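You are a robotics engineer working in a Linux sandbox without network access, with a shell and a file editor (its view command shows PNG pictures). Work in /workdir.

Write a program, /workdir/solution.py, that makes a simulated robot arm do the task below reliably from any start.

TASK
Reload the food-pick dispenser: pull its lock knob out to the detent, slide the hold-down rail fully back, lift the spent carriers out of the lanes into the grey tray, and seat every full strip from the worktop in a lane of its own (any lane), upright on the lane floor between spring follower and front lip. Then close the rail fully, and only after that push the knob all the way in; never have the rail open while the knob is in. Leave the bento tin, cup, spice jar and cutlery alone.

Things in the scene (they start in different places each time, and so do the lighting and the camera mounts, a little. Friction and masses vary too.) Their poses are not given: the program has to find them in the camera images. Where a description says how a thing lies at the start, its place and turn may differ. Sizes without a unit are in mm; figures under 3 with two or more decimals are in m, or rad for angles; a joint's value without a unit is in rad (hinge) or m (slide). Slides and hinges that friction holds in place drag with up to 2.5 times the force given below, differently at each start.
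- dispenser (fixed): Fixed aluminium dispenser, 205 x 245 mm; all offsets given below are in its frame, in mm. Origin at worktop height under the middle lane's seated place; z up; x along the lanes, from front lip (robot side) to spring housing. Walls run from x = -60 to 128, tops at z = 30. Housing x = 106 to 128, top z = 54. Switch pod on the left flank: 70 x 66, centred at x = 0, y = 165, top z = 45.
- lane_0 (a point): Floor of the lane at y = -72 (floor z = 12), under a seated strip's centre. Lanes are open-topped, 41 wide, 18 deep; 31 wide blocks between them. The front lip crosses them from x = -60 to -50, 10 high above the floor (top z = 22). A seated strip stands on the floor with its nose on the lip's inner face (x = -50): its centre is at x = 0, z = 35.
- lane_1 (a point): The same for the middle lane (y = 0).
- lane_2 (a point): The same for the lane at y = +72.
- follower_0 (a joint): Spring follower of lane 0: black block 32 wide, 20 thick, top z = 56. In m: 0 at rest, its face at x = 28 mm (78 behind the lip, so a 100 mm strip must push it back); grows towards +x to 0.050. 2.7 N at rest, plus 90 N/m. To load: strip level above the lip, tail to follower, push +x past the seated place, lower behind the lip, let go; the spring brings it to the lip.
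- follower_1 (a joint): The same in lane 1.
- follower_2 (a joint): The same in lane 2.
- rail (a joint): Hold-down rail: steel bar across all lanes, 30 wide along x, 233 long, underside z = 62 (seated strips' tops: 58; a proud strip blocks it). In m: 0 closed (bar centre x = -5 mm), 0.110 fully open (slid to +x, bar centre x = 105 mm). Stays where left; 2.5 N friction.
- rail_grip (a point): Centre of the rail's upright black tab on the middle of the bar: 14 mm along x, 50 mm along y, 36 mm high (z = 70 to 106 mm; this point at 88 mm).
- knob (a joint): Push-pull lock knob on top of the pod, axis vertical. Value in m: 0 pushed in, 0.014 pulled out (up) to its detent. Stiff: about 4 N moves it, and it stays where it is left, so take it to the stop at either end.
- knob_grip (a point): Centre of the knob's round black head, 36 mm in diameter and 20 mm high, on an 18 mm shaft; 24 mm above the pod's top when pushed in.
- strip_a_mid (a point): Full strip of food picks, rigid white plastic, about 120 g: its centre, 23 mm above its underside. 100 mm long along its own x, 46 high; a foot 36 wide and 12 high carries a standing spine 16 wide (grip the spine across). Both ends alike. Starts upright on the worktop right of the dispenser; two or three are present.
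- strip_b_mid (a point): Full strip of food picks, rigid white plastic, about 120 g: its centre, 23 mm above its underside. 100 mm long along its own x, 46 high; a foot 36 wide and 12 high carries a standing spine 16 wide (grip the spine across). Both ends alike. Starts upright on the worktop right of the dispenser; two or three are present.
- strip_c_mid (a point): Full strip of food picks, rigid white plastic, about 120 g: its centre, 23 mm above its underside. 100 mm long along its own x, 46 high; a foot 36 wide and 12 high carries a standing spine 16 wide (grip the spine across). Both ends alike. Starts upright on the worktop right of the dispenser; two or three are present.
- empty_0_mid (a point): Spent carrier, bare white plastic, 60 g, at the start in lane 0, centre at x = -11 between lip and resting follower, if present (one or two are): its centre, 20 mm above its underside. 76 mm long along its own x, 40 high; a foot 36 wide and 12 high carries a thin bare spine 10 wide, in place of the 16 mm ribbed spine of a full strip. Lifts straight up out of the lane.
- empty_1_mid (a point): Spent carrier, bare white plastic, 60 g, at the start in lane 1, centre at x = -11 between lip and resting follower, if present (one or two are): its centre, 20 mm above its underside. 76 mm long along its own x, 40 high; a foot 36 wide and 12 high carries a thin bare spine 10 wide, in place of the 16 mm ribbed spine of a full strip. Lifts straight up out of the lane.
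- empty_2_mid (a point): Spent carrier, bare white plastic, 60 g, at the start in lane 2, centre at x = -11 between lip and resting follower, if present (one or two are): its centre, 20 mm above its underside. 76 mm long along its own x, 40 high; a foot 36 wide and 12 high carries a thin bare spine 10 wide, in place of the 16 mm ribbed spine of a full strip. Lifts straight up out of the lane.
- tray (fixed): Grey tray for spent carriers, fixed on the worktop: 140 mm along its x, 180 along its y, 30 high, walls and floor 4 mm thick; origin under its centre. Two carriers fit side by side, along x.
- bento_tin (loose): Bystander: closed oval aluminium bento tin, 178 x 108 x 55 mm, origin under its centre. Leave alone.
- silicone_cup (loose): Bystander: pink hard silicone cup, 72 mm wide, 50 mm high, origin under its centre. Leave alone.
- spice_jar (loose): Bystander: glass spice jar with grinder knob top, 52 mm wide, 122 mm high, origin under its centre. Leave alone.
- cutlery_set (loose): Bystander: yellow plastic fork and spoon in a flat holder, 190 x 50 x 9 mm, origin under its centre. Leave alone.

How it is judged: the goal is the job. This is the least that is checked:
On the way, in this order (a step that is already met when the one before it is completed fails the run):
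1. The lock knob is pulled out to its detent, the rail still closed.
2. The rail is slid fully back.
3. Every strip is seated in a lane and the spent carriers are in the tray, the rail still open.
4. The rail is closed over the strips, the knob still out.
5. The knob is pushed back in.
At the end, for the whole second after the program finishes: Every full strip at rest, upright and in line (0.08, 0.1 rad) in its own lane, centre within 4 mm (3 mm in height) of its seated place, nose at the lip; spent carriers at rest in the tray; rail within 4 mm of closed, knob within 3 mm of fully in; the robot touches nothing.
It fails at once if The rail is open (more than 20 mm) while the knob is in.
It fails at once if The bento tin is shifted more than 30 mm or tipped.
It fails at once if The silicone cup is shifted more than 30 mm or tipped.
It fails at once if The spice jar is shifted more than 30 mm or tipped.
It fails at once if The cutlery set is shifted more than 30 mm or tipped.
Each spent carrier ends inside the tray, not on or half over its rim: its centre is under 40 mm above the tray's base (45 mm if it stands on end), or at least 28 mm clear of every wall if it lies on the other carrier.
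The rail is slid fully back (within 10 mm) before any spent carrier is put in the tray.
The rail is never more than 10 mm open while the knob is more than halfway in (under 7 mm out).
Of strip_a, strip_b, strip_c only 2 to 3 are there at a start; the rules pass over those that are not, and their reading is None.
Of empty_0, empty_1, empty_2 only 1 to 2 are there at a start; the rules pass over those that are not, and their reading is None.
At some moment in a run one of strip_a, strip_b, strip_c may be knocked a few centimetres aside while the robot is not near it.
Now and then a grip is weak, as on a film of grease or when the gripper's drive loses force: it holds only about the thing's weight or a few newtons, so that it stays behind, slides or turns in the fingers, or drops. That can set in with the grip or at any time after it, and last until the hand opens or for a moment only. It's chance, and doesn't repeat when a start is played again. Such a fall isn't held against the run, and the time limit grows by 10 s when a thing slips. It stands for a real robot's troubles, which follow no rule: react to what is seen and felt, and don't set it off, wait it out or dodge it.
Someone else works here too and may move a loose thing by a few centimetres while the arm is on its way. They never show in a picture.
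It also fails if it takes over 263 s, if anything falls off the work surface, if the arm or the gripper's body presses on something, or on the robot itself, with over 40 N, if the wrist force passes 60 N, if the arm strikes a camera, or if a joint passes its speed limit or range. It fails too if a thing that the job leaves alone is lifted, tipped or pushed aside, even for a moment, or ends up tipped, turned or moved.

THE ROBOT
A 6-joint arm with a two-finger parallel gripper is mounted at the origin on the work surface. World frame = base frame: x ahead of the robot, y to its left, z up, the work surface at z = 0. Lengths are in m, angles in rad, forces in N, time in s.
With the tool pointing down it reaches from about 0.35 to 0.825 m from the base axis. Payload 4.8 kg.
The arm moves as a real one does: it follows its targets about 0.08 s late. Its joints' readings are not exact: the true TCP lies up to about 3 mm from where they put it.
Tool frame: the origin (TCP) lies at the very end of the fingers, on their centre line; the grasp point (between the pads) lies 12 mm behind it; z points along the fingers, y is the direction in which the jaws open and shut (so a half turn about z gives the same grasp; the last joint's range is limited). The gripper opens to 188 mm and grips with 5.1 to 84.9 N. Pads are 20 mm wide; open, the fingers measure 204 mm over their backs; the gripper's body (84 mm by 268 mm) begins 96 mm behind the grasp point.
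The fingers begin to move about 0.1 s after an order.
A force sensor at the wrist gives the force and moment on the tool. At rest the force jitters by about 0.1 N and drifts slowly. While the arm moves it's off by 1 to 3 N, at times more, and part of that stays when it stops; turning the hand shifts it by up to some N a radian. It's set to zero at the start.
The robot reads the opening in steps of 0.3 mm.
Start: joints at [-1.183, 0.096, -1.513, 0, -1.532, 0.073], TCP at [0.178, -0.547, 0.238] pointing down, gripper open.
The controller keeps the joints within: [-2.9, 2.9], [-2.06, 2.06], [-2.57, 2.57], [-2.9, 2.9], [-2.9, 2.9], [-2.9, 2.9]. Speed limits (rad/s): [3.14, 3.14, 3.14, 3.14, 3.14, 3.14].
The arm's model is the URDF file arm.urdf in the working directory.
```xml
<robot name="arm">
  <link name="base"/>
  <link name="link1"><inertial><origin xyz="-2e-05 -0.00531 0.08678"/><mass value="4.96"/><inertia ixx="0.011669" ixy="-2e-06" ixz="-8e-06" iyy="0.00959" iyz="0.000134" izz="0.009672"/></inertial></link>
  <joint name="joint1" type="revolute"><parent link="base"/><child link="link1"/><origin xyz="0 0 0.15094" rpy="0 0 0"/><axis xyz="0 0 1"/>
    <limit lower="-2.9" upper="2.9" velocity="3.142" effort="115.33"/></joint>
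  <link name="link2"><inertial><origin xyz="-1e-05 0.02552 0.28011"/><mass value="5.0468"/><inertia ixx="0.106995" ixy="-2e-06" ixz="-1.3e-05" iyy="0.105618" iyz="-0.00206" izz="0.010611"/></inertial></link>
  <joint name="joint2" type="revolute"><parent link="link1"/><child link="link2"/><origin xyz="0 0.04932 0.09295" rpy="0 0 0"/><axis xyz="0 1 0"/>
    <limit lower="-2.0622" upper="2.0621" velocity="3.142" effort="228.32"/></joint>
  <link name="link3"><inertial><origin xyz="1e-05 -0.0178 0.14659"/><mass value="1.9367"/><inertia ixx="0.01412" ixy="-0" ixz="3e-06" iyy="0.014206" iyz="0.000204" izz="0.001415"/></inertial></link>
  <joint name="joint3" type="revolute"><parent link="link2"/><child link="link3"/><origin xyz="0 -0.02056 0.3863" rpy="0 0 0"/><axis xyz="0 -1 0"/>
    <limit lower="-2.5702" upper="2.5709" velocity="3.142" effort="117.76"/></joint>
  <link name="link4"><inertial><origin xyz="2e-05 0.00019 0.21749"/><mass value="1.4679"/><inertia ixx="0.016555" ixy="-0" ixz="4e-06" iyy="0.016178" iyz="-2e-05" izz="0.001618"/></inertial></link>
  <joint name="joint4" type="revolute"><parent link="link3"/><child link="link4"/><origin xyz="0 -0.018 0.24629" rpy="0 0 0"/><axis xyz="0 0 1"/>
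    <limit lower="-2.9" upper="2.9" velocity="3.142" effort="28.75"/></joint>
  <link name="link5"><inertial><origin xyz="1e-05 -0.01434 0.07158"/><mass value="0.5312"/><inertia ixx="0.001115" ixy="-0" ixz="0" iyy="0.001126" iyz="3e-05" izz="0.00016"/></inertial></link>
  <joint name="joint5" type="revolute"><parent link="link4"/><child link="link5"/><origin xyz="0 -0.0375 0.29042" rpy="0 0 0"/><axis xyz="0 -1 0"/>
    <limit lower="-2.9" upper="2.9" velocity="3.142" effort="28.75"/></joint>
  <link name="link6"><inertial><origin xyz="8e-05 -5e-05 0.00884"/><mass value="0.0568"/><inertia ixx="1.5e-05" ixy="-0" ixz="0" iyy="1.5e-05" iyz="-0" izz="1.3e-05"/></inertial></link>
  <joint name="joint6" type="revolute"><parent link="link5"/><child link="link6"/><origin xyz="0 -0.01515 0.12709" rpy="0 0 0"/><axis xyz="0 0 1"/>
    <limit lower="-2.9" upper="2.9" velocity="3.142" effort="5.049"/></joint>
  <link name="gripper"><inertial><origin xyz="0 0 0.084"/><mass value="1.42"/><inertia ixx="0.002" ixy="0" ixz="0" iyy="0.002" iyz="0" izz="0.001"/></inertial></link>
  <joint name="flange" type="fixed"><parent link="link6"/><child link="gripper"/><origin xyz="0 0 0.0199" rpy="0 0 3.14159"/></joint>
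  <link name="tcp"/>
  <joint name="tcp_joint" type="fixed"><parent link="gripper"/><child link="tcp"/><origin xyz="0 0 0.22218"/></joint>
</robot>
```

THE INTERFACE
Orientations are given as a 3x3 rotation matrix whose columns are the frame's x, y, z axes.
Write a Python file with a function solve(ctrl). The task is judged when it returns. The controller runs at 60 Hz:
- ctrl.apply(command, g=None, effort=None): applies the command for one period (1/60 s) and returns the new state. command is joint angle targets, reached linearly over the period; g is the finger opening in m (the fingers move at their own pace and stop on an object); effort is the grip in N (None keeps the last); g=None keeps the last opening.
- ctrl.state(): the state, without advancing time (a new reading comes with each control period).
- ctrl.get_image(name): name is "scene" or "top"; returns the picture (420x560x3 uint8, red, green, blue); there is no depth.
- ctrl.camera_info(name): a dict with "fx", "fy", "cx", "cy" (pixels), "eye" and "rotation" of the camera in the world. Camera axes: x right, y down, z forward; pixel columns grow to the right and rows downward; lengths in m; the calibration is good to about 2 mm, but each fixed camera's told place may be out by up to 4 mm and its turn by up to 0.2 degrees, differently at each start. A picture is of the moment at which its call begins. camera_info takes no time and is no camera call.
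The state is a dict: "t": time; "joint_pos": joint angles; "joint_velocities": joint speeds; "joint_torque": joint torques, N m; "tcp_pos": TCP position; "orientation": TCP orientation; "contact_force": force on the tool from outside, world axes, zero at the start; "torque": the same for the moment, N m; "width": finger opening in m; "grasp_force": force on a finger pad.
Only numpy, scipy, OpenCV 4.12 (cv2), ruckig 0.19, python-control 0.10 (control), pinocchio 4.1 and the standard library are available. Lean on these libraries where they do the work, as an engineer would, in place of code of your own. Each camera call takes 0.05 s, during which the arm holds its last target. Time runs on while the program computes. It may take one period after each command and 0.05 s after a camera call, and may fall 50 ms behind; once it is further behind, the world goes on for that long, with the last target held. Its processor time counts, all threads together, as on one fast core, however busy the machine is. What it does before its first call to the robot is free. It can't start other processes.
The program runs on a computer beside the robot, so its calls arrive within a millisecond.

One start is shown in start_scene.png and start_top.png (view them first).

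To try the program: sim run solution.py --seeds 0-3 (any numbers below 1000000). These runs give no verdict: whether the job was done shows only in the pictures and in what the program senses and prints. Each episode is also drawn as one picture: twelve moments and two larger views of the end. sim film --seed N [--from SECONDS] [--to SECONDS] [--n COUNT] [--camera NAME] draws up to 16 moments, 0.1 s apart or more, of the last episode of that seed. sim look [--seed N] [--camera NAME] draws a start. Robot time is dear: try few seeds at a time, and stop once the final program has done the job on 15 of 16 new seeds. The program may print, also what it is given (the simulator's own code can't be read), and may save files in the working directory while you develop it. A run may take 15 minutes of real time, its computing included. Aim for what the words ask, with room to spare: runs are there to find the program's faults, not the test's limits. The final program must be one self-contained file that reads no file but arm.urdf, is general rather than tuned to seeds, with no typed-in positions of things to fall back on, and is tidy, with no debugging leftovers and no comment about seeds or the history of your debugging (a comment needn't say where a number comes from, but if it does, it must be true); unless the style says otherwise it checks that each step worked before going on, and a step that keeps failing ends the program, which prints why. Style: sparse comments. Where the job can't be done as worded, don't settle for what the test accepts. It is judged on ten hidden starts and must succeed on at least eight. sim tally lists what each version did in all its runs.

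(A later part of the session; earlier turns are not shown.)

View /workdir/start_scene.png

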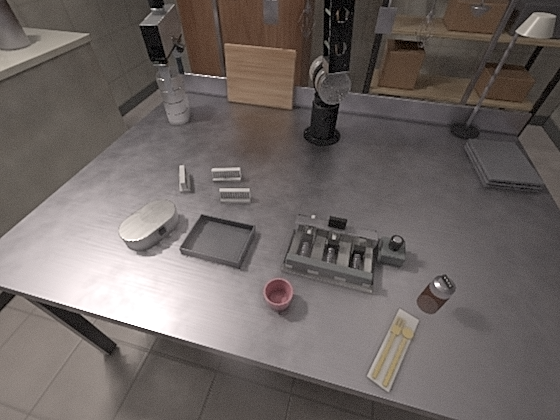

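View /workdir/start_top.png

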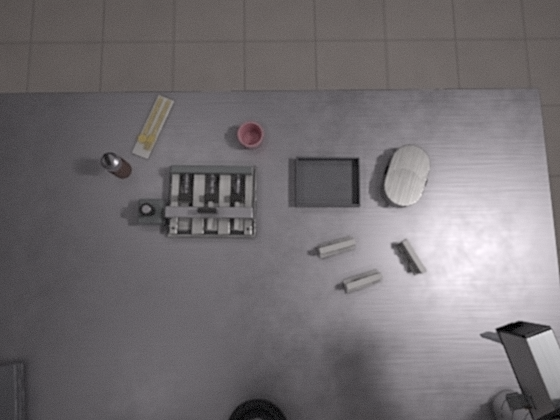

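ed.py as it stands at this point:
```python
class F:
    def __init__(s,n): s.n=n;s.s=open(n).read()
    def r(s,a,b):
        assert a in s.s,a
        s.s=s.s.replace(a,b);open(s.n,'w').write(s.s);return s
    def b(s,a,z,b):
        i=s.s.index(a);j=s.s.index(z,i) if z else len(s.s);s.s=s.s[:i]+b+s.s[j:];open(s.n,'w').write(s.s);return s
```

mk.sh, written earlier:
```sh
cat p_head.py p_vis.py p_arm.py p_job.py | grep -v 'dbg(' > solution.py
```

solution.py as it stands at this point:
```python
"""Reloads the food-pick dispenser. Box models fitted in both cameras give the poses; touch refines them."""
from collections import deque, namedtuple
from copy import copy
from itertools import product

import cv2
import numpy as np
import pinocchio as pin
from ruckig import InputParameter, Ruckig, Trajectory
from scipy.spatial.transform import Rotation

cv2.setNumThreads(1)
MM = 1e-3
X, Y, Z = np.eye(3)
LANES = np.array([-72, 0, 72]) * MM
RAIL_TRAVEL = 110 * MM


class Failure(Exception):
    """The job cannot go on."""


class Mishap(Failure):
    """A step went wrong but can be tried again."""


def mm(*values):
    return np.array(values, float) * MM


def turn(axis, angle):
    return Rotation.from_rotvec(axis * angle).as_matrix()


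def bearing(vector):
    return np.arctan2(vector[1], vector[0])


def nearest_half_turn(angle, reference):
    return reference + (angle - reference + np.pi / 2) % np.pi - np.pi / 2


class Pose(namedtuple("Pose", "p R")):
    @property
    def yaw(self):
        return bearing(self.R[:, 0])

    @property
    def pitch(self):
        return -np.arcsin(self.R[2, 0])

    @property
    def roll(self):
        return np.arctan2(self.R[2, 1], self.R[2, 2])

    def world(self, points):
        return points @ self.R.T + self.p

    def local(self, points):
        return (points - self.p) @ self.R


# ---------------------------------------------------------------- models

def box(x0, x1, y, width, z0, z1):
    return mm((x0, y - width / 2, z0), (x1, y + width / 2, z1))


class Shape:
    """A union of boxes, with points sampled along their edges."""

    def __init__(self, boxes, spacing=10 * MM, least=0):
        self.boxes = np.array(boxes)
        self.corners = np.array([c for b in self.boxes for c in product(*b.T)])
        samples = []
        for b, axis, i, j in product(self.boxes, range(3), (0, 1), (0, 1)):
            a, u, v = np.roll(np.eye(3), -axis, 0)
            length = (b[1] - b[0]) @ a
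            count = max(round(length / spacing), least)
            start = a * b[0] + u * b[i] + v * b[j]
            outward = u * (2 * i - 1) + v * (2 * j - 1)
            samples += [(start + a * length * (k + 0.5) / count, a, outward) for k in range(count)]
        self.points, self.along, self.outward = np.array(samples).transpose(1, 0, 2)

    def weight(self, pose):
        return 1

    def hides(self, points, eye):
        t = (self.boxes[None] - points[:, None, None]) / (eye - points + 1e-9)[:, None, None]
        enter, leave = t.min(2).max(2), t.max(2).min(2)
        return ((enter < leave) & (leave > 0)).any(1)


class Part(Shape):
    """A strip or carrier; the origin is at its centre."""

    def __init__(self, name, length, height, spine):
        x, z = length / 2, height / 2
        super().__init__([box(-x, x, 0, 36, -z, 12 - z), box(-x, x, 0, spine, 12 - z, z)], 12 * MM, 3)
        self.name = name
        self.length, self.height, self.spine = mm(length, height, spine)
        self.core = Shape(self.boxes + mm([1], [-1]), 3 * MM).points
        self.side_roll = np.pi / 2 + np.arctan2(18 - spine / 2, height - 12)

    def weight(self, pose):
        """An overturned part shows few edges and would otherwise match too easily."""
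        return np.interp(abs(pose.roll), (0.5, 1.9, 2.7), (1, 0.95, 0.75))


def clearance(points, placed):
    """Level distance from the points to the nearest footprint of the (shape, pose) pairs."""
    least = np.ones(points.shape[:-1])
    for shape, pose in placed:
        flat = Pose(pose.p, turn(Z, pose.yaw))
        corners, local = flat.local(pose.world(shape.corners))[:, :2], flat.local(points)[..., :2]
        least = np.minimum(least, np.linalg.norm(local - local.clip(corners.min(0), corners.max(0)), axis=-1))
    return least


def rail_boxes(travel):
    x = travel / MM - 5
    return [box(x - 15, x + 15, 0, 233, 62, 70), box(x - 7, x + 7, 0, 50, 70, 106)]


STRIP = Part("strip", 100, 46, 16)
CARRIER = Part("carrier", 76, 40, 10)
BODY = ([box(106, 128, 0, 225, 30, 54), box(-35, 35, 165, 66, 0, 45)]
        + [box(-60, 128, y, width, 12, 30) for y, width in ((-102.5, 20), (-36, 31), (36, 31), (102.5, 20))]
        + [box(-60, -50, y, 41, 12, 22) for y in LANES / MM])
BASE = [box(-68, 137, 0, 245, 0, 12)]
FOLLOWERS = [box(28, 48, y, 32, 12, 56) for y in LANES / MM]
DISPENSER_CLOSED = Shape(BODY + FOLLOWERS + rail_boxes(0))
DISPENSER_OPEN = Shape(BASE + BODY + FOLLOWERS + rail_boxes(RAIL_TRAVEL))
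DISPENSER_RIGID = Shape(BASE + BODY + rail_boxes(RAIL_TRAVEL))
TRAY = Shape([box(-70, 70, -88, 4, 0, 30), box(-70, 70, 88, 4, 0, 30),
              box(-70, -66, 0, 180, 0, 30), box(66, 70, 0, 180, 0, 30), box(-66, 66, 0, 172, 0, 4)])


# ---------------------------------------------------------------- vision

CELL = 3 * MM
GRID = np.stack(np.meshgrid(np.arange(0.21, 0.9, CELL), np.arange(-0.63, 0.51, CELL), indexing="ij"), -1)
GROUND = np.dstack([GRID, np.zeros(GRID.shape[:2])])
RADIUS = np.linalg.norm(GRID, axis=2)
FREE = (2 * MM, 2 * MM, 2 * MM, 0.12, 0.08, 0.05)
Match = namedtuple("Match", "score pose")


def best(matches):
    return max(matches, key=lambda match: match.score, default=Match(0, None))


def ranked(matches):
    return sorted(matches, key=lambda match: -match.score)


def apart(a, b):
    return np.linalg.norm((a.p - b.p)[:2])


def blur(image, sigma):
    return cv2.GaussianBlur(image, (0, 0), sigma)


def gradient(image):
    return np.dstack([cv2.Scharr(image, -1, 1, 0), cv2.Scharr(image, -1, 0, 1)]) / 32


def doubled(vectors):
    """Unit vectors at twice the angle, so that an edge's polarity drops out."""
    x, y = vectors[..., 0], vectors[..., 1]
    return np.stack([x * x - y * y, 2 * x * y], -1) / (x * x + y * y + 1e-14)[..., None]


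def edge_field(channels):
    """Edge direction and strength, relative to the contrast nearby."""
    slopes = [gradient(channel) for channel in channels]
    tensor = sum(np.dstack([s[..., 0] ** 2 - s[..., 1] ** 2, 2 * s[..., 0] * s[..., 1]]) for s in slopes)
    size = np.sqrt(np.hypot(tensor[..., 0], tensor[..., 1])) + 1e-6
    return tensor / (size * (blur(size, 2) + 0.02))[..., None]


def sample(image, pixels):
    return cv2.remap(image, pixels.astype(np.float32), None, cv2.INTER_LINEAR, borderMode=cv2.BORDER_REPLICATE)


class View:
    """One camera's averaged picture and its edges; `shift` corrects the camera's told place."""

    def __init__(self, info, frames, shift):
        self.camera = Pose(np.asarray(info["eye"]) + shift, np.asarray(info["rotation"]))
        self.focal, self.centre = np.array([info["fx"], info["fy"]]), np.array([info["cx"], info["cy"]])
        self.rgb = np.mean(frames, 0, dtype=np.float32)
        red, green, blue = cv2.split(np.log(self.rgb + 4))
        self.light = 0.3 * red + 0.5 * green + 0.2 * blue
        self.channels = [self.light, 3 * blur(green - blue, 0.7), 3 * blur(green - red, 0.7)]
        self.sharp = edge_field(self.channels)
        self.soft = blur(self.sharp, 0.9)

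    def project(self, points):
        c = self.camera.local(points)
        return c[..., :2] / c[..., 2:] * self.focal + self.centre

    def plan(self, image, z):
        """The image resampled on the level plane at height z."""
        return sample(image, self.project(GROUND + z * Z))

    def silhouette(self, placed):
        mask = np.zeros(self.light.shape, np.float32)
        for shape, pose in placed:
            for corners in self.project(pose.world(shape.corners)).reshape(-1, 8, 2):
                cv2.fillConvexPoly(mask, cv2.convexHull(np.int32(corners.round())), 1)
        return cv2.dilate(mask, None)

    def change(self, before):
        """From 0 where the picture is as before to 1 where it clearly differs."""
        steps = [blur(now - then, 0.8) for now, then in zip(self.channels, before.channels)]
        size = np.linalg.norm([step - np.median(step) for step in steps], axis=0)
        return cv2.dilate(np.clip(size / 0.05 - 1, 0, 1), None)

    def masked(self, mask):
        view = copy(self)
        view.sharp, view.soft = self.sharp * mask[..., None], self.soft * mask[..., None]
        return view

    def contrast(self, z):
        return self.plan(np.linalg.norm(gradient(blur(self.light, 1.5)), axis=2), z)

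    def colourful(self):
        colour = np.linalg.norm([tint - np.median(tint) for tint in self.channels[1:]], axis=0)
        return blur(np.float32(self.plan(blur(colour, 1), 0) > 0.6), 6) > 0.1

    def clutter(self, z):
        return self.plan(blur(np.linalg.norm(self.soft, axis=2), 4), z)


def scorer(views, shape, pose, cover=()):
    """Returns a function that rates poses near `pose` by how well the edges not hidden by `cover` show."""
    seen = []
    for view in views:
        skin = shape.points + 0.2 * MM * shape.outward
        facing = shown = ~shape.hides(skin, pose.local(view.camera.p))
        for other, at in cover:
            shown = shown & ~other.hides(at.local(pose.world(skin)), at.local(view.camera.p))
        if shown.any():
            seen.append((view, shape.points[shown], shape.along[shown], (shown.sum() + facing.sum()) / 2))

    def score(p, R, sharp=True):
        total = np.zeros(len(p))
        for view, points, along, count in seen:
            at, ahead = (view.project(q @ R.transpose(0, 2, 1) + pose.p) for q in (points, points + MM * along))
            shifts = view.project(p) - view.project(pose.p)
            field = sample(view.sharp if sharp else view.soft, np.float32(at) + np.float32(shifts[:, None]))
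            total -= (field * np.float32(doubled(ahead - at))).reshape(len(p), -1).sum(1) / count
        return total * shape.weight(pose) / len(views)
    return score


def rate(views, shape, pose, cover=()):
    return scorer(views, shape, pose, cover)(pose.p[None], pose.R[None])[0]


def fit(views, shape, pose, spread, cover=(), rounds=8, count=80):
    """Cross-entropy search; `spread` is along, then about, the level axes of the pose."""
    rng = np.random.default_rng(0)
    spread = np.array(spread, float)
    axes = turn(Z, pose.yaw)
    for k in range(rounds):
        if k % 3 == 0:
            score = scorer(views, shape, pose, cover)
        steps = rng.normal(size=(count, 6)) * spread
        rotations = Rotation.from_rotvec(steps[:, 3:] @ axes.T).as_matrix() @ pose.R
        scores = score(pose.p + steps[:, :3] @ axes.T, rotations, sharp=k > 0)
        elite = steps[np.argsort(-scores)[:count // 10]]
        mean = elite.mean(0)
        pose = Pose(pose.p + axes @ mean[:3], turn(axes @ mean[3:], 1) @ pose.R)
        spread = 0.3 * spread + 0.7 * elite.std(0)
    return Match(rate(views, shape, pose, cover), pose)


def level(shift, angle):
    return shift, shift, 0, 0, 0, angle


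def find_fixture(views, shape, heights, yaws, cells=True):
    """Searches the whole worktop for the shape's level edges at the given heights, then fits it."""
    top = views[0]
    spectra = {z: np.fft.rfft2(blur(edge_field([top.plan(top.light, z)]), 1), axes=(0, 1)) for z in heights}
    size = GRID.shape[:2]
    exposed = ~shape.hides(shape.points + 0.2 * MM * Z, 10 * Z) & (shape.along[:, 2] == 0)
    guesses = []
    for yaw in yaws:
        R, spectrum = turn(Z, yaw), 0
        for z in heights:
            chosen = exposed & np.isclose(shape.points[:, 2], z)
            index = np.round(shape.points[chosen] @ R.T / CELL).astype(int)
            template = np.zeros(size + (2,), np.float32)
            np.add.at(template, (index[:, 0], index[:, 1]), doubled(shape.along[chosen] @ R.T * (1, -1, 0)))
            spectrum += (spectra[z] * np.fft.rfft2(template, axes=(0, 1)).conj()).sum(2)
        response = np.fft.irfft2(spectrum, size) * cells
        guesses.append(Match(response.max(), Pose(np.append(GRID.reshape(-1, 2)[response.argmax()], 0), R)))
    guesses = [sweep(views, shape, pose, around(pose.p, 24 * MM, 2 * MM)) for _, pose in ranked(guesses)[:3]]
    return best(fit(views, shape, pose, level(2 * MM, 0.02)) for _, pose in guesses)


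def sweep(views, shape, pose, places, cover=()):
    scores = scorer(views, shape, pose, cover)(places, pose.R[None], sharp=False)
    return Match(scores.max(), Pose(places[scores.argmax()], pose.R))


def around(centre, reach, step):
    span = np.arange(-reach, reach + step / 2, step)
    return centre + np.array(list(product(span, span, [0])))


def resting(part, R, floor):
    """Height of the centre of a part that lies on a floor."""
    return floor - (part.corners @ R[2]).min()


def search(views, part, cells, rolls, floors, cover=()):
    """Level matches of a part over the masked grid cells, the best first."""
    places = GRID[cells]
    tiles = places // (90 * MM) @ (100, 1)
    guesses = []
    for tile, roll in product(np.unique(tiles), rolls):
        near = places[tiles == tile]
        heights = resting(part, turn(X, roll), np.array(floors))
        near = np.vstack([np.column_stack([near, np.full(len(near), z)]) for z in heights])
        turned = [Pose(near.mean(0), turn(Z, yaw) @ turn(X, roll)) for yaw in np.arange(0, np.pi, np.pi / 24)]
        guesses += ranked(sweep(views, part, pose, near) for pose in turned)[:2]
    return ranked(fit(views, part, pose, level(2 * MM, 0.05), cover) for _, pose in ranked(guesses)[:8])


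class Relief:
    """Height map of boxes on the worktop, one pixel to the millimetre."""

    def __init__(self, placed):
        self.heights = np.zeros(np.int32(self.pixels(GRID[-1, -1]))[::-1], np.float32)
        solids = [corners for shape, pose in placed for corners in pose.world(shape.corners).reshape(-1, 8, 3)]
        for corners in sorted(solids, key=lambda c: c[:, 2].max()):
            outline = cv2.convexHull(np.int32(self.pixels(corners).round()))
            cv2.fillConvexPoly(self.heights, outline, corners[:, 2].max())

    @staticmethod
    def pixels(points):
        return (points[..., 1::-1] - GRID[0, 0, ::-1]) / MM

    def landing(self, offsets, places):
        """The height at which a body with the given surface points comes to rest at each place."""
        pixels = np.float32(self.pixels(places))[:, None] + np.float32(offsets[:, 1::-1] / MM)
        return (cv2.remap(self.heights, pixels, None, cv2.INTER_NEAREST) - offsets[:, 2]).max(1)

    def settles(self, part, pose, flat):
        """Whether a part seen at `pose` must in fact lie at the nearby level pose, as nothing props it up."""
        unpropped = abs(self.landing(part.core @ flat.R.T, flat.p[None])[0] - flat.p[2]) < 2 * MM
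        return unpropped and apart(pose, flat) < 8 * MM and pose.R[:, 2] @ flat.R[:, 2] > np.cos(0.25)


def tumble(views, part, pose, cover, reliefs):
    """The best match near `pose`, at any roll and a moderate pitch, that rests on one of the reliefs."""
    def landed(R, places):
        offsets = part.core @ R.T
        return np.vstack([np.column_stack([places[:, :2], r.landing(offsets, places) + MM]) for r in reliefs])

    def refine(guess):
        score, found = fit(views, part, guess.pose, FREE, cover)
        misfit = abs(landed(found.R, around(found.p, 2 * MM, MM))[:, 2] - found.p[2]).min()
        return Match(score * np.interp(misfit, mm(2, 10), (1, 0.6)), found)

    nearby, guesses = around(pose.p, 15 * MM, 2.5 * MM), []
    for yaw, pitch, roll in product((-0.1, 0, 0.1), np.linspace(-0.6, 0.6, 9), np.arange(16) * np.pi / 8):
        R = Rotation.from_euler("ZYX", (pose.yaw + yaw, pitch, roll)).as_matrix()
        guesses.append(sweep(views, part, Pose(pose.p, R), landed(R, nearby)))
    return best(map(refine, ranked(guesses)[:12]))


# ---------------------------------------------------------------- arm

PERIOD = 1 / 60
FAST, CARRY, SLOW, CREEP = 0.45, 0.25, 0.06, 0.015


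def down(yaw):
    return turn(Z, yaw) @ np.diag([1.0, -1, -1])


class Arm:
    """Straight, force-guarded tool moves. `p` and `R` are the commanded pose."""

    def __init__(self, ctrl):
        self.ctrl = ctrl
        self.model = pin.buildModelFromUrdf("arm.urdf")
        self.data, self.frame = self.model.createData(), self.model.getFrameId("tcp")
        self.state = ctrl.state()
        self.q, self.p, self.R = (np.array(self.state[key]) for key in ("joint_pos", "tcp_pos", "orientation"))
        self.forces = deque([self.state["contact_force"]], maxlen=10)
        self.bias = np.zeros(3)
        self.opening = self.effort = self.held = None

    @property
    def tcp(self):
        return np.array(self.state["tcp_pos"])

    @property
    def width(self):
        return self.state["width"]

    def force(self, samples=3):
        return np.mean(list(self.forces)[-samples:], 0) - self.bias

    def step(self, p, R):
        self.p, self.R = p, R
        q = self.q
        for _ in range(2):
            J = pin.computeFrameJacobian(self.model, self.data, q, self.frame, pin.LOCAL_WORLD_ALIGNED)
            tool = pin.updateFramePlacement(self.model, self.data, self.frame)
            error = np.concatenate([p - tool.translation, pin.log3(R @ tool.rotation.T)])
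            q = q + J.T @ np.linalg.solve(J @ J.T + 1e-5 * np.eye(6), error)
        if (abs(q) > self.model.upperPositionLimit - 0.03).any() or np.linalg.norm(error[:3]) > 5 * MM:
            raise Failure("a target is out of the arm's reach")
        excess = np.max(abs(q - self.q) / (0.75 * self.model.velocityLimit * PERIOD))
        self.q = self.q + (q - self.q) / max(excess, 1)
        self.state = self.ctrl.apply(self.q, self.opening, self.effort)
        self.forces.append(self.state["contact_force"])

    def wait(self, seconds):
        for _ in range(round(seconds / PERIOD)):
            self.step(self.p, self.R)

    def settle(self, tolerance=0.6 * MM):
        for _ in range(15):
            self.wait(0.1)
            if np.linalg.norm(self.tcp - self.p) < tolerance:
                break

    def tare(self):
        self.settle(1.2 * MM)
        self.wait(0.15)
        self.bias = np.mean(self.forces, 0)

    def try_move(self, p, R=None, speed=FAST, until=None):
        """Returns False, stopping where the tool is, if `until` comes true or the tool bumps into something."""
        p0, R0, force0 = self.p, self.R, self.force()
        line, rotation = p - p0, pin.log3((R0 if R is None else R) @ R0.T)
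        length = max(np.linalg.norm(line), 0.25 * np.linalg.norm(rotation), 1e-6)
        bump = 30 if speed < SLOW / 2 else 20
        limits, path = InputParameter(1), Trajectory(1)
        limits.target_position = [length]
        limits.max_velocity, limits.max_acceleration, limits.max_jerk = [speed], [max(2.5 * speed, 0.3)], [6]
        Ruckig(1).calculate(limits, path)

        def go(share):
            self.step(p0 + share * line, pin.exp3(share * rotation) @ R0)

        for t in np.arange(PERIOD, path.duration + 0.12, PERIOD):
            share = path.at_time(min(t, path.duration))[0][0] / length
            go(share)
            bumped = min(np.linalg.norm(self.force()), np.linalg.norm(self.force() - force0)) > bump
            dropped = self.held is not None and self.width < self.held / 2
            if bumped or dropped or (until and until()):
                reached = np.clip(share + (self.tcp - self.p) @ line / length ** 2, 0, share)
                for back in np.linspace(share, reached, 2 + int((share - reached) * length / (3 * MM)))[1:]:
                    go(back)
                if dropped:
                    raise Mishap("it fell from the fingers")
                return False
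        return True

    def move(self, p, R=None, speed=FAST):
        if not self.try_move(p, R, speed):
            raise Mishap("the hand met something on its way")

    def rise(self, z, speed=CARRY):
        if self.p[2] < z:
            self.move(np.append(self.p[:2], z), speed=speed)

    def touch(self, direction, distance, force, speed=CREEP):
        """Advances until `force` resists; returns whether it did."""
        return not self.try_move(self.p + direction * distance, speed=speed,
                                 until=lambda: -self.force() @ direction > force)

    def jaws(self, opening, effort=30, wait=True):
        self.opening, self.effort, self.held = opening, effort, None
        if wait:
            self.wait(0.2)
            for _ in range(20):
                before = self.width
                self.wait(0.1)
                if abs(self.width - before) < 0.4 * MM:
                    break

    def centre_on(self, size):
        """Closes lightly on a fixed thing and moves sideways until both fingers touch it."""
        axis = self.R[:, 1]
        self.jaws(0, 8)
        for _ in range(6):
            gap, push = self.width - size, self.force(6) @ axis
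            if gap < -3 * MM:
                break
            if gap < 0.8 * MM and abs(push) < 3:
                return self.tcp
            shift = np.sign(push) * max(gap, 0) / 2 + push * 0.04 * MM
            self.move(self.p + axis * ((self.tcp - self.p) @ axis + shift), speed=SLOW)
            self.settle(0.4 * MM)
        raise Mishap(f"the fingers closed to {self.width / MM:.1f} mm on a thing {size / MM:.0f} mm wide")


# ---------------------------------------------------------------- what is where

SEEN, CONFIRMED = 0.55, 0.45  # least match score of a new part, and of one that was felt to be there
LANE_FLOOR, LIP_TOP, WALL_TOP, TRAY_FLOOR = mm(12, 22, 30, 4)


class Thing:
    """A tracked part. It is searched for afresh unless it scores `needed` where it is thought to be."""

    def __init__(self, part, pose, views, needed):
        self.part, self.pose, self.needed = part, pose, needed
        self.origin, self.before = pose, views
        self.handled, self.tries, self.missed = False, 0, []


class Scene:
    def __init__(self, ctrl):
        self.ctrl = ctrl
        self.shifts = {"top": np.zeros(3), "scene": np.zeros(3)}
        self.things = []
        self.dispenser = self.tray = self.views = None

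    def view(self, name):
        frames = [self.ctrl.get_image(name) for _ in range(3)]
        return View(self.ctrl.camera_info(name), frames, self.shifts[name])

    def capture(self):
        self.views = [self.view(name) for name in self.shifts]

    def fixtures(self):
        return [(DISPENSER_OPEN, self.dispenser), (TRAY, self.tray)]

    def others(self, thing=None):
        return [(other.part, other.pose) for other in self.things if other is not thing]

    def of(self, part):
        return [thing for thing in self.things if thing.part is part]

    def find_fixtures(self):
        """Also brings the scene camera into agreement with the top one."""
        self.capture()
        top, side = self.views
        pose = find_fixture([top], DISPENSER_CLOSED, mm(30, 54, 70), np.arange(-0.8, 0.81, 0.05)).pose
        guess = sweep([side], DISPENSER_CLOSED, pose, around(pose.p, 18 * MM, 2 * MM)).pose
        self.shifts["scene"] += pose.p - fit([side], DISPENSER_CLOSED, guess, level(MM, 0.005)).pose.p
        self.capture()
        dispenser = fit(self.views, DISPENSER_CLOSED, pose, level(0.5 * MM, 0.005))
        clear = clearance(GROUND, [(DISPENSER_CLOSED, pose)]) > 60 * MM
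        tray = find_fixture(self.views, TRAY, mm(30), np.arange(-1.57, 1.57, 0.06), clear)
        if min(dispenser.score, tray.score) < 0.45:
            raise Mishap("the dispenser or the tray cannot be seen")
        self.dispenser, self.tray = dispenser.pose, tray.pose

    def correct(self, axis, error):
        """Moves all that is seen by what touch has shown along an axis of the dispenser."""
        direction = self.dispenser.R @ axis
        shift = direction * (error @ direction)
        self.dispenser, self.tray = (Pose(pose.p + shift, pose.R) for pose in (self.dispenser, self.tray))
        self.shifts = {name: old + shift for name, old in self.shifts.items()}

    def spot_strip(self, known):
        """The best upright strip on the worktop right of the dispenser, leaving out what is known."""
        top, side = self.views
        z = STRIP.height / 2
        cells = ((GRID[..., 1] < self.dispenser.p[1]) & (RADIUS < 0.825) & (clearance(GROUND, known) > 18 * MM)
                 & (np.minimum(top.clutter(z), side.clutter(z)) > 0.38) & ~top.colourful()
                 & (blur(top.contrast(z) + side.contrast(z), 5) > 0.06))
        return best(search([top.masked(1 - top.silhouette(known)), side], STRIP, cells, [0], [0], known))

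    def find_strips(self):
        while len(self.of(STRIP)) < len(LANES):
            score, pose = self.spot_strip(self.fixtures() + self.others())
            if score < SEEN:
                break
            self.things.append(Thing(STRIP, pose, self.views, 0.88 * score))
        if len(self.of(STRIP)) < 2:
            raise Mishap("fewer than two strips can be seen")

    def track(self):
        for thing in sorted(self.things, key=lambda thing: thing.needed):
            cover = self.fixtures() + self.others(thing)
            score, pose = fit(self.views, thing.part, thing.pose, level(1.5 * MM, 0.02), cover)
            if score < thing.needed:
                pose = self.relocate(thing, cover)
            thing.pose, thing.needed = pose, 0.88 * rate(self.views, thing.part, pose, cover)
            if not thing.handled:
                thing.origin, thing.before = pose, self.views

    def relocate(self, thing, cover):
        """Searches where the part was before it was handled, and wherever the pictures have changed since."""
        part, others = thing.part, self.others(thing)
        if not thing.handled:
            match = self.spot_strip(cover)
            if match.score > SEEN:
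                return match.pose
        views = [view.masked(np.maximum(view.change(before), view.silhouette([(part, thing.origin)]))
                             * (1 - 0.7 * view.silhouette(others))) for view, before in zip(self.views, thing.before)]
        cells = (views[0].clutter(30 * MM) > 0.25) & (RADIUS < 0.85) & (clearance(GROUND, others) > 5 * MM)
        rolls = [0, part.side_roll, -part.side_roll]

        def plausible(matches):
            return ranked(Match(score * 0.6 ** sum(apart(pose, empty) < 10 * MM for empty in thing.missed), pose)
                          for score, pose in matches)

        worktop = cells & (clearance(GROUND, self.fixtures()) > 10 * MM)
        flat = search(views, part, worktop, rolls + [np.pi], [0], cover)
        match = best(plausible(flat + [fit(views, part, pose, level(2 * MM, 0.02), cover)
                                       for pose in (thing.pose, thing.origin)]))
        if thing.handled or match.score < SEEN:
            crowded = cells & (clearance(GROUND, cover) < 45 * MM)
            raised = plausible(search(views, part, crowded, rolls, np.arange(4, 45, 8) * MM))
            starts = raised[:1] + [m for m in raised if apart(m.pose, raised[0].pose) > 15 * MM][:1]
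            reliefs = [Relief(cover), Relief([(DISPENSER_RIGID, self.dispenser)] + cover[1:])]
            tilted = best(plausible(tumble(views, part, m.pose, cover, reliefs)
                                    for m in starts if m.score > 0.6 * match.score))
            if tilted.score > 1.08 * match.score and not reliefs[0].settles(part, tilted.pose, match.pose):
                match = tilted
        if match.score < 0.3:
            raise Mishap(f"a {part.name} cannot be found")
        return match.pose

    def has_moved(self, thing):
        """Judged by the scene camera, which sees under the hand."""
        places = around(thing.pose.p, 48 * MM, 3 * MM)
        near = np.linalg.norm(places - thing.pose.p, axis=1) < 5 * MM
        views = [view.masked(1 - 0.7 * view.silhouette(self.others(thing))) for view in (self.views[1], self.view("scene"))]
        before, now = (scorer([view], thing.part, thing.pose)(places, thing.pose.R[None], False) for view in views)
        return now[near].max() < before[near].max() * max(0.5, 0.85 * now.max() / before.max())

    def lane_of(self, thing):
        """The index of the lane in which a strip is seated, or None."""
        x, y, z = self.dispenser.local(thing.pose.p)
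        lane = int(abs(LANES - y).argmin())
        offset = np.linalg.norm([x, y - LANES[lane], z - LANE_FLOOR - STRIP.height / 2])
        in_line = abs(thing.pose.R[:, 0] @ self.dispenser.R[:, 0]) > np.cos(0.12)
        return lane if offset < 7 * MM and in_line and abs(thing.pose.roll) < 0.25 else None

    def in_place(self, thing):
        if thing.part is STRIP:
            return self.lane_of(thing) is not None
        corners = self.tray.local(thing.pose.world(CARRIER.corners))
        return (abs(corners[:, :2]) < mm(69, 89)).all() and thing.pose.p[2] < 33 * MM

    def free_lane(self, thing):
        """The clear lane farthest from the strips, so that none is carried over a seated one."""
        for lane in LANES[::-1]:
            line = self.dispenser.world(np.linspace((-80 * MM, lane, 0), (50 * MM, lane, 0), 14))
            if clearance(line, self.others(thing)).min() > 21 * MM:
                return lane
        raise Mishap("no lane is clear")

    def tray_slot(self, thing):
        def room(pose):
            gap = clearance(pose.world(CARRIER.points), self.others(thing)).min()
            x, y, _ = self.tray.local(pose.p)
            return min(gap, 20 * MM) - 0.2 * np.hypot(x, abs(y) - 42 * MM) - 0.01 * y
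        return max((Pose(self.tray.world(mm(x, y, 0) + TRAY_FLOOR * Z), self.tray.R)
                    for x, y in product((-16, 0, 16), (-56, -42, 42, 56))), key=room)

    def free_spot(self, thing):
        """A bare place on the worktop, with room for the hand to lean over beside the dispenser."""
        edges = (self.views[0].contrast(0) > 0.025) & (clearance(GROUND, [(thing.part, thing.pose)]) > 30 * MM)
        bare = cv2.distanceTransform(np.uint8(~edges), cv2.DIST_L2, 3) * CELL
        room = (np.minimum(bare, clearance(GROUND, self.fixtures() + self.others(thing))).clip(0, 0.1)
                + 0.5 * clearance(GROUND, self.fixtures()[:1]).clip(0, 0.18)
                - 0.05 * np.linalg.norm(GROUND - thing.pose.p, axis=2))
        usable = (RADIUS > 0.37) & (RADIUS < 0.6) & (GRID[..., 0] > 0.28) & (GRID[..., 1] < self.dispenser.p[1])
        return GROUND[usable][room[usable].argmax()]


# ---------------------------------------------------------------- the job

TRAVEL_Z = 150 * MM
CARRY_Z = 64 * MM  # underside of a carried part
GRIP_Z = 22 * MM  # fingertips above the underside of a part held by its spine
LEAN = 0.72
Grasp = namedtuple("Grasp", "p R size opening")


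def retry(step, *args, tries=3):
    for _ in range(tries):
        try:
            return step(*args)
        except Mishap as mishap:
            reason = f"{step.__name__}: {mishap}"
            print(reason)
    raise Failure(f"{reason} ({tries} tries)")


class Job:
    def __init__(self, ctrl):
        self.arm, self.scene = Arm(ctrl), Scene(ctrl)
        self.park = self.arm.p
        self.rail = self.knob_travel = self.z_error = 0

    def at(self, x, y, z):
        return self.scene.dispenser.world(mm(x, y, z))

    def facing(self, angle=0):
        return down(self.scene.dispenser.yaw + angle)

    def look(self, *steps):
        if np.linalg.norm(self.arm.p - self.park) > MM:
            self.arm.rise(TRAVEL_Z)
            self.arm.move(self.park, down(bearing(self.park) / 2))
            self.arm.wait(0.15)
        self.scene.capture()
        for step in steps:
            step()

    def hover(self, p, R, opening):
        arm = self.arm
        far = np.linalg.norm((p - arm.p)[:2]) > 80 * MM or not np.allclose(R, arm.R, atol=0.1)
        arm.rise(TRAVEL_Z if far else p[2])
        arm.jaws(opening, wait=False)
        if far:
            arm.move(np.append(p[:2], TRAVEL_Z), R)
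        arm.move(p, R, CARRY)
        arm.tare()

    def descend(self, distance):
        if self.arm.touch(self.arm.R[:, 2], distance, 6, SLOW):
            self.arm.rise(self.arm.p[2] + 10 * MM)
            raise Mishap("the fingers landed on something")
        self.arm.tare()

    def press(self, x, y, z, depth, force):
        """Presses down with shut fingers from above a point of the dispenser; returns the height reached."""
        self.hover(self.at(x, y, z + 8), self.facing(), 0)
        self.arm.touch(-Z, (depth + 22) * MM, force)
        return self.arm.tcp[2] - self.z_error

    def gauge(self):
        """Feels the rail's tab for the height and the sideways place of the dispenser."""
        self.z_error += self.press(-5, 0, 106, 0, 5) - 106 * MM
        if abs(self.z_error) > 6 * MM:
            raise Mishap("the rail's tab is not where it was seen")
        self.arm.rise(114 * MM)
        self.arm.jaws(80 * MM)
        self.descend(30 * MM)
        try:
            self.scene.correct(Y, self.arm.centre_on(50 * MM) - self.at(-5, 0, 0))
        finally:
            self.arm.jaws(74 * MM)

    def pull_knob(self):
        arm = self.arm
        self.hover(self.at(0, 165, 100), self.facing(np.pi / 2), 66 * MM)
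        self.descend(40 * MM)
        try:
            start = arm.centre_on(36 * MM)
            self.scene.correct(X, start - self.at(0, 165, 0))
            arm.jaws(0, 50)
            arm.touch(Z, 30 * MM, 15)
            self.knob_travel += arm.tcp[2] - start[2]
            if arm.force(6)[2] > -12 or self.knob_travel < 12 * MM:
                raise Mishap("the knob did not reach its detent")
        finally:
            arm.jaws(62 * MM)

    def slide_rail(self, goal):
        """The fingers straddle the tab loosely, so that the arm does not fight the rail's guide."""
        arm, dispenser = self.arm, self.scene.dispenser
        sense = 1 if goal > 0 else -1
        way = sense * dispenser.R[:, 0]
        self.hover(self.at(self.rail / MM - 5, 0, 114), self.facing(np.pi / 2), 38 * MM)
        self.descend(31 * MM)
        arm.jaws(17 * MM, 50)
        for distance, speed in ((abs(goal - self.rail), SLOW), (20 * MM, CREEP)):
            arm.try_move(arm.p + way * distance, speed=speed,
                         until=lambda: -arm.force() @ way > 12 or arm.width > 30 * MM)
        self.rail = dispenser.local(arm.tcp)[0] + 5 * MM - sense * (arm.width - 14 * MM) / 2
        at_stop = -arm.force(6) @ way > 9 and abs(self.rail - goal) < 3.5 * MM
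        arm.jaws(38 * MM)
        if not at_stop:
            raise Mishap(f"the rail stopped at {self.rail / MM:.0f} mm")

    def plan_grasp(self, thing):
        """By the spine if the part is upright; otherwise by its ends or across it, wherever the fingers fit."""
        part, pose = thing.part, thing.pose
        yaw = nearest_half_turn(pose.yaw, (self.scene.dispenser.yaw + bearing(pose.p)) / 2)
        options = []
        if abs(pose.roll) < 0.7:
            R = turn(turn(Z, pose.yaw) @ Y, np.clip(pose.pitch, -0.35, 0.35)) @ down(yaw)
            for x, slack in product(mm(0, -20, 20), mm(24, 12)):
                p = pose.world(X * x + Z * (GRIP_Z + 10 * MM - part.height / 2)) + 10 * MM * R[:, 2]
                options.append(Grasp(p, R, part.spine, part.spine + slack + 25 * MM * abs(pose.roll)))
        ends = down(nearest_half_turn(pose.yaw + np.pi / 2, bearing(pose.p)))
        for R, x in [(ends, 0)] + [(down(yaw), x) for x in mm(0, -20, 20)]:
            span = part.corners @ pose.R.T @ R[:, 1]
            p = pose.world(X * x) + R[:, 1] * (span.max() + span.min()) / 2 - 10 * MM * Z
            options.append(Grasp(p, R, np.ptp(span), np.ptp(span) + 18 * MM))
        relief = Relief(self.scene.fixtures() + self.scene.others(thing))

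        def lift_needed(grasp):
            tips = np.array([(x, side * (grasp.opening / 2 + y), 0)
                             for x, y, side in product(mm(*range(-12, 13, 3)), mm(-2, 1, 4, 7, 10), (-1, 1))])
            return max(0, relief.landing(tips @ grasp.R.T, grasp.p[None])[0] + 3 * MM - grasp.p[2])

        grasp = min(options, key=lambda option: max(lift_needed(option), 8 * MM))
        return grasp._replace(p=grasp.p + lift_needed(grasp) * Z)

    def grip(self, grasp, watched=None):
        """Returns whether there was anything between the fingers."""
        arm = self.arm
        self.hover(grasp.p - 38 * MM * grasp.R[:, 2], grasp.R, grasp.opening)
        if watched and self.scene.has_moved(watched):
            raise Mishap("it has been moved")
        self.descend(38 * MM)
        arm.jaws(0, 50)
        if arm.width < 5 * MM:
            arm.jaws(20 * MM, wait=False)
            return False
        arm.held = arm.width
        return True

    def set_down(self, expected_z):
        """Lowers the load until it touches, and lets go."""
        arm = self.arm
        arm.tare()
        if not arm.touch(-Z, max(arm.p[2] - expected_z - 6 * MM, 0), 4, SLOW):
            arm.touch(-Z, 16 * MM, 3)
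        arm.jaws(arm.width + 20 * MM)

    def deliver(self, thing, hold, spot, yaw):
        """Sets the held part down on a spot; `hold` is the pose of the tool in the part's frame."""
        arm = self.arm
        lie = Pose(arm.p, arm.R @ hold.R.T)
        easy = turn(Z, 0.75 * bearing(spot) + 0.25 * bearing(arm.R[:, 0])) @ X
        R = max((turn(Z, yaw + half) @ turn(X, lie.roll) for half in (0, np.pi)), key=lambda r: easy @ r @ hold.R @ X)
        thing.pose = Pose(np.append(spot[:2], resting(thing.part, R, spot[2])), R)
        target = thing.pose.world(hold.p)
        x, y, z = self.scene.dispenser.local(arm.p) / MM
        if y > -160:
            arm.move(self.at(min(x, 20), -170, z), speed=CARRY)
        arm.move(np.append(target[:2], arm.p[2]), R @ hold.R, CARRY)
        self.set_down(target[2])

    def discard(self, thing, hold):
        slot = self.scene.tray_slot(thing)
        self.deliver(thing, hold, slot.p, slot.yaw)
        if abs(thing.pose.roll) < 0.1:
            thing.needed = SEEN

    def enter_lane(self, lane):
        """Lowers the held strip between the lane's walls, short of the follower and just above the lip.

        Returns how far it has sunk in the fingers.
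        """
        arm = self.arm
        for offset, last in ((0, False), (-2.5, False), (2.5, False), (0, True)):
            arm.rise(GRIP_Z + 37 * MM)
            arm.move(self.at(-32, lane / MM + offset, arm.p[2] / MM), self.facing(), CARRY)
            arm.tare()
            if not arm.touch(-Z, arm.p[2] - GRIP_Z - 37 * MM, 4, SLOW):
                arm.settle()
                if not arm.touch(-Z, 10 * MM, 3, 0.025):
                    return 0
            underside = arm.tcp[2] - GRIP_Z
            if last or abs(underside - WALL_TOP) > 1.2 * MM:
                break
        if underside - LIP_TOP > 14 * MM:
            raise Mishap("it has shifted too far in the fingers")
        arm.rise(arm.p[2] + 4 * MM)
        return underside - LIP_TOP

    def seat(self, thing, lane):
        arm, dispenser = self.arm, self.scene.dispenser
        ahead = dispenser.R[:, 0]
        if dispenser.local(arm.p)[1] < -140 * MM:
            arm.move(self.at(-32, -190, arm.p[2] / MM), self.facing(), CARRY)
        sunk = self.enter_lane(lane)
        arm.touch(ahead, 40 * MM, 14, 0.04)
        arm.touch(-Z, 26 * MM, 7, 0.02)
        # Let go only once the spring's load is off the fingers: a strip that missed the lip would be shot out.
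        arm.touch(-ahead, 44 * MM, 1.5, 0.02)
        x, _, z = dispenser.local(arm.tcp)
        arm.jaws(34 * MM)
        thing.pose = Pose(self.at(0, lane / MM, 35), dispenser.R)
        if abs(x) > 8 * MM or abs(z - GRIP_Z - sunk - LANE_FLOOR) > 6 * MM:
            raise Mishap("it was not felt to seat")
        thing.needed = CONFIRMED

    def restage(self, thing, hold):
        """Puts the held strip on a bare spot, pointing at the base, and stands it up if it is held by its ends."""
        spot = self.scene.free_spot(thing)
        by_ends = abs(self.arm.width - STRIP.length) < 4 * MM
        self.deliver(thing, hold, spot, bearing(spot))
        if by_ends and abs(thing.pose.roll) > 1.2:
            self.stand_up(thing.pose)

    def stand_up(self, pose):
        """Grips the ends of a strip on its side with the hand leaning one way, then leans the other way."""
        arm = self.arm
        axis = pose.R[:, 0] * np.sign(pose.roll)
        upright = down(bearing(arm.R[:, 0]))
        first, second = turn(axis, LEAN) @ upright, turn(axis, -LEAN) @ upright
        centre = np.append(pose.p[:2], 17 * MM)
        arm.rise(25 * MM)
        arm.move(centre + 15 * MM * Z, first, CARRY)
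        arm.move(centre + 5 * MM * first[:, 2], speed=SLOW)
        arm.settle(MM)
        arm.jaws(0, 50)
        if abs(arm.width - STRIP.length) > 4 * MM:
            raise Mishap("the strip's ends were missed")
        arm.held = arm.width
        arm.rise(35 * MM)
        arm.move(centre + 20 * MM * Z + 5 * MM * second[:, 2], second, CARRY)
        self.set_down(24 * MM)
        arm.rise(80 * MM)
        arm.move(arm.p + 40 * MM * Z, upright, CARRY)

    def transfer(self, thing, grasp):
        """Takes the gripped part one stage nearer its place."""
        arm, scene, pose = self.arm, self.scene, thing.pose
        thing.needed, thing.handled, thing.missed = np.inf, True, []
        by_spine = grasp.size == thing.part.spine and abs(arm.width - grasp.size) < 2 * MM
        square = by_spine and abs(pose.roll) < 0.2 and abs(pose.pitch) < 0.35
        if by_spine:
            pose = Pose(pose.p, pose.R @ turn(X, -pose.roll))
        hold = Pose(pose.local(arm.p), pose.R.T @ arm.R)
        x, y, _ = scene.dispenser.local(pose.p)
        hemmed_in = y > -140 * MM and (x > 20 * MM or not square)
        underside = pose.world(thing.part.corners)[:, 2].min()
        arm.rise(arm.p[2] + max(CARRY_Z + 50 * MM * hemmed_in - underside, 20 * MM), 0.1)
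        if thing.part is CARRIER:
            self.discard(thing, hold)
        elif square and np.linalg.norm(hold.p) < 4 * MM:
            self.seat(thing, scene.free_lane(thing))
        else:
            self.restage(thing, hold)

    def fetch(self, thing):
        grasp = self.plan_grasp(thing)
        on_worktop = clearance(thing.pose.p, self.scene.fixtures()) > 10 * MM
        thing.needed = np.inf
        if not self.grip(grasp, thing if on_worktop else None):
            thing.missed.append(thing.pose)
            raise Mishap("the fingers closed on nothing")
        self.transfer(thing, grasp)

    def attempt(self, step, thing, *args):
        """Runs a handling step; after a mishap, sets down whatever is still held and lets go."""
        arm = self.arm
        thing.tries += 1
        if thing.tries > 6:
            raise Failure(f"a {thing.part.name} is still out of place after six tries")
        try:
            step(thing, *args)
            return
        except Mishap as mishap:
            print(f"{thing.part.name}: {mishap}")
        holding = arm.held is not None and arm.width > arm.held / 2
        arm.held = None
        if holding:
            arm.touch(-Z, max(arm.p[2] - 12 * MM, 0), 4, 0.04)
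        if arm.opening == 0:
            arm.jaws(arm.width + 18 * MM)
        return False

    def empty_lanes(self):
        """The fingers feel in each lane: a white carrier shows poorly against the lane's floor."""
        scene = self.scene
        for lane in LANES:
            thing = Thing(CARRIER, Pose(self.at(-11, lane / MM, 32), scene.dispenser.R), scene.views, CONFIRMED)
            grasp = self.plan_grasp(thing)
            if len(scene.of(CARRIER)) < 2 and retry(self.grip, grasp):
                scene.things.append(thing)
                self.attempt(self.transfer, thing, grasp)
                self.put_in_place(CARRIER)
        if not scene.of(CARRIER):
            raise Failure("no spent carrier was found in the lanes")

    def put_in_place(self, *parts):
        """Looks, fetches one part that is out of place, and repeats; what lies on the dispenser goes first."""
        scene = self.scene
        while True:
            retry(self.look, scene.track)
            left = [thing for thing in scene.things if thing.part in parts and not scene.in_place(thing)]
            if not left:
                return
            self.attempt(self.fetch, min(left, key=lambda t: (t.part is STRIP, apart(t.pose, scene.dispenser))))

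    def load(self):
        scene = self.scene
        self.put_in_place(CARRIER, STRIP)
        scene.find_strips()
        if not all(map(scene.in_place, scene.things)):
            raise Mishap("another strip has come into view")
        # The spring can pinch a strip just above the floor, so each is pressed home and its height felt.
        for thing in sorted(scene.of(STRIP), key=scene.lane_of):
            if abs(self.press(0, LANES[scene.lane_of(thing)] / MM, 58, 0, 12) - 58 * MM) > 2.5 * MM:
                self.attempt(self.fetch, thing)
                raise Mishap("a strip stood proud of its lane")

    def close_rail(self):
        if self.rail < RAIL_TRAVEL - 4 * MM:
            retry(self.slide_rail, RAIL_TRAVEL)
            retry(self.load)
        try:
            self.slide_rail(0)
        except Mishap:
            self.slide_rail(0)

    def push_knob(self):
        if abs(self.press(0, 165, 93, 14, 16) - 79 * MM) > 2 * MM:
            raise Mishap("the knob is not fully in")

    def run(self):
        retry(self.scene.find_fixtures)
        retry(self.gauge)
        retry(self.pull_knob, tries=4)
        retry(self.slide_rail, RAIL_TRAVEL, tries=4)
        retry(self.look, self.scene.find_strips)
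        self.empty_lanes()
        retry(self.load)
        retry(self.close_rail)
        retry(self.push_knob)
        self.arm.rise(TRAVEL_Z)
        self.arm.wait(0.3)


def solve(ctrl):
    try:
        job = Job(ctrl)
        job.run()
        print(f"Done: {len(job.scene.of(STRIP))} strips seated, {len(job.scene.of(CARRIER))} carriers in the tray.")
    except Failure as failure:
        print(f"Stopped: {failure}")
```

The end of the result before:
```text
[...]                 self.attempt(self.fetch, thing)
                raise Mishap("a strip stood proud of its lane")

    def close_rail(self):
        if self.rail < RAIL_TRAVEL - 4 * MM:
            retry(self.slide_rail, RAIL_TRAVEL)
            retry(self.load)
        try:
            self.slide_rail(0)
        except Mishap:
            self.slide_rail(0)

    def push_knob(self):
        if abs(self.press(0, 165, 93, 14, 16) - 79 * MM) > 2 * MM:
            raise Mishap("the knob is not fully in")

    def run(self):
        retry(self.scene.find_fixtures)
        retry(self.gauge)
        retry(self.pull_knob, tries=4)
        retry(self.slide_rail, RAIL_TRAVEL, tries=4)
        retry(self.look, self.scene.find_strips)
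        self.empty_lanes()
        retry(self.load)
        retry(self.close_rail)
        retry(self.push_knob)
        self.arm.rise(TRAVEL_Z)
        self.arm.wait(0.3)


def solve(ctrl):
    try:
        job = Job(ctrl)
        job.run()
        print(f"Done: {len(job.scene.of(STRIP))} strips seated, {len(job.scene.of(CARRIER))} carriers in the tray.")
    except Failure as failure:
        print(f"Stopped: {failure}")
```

```bash
cd /workdir; python3 - <<'E'
from ed import F
j=F('p_job.py')
j.r('''18 * MM)
        return False
''','''18 * MM)
''')
j.r('''self.others(thing))) for view in (self.views[1]''','''self.others(thing)))
                 for view in (self.views[1]''')
j.r("what lies on the dispenser goes first.","carriers go first, then the nearest strip.")
j.r("LEAN = 0.72","LEAN = 0.72  # tilt of the hand to either side when standing a strip up")
E
bash mk.sh; awk 'length>120' solution.py; sim run solution.py --seeds 100-107 | sed 's/(forces smoothed.*limit)//' | tee f1.log
```

```text
seed 100: ran (127.65 s, 3.13 s of it while the program computed)
  peaks : {'wrist_N': 23.08, 'joint_speed': 0.65}; upsets: ['strip_c knocked at 7.6 s']
  printed:
    Done: 2 strips seated, 2 carriers in the tray.
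seed 101: ran (142.78 s, 2.9 s of it while the program computed)
  peaks : {'wrist_N': 20.09, 'joint_speed': 0.65}; upsets: ['strip_a knocked at 28.5 s']
  printed:
    Done: 3 strips seated, 1 carriers in the tray.
seed 102: ran (141.43 s, 2.9 s of it while the program computed)
  peaks : {'wrist_N': 19.65, 'joint_speed': 0.67}; upsets: ['strip_a was moved 26 mm at 2.9 s', 'strip_b knocked at 10.1 s']
  printed:
    Done: 3 strips seated, 1 carriers in the tray.
seed 103: ran (120.21 s, 2.99 s of it while the program computed)
  peaks : {'wrist_N': 20.88, 'joint_speed': 0.69}; upsets: ['strip_a was moved 18 mm at 2.6 s', 'strip_c knocked at 21.9 s']
  printed:
    Done: 2 strips seated, 1 carriers in the tray.
seed 104: ran (140.73 s, 2.82 s of it while the program computed)
  peaks : {'wrist_N': 21.46, 'joint_speed': 0.7}; upsets: ['strip_a knocked at 27.2 s']
  printed:
    Done: 3 strips seated, 1 carriers in the tray.
seed 105: ran (142.3 s, 5.38 s of it while the program computed)
  peaks : {'wrist_N': 20.34, 'joint_speed': 0.67}; upsets: ['strip_a knocked at 27.3 s', 'strip_a was moved 29 mm at 48.9 s']
  printed:
    carrier: it fell from the fingers
    Done: 2 strips seated, 2 carriers in the tray.
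seed 106: ran (143.59 s, 3.09 s of it while the program computed)
  peaks : {'wrist_N': 22.68, 'joint_speed': 0.67}; upsets: ['strip_b knocked at 42.2 s']
  printed:
    gauge: the fingers closed to 49.9 mm on a thing 50 mm wide
    Done: 2 strips seated, 2 carriers in the tray.
seed 107: ran (181.85 s, 6.45 s of it while the program computed)
  peaks : {'wrist_N': 22.07, 'joint_speed': 0.75}; upsets: ['strip_b knocked at 48.0 s']
  printed:
    gauge: the fingers closed to 49.9 mm on a thing 50 mm wide
    carrier: it fell from the fingers
    Done: 3 strips seated, 2 carriers in the tray.
seed 100 drawn, picture: /workdir/pics/film_48_100.png
seed 101 drawn, picture: /workdir/pics/film_48_101.png
seed 102 drawn, picture: /workdir/pics/film_48_102.png
seed 103 drawn, picture: /workdir/pics/film_48_103.png
seed 104 drawn, picture: /workdir/pics/film_48_104.png
seed 105 drawn, picture: /workdir/pics/film_48_105.png
seed 106 drawn, picture: /workdir/pics/film_48_106.png
seed 107 drawn, picture: /workdir/pics/film_48_107.png
8 run
```

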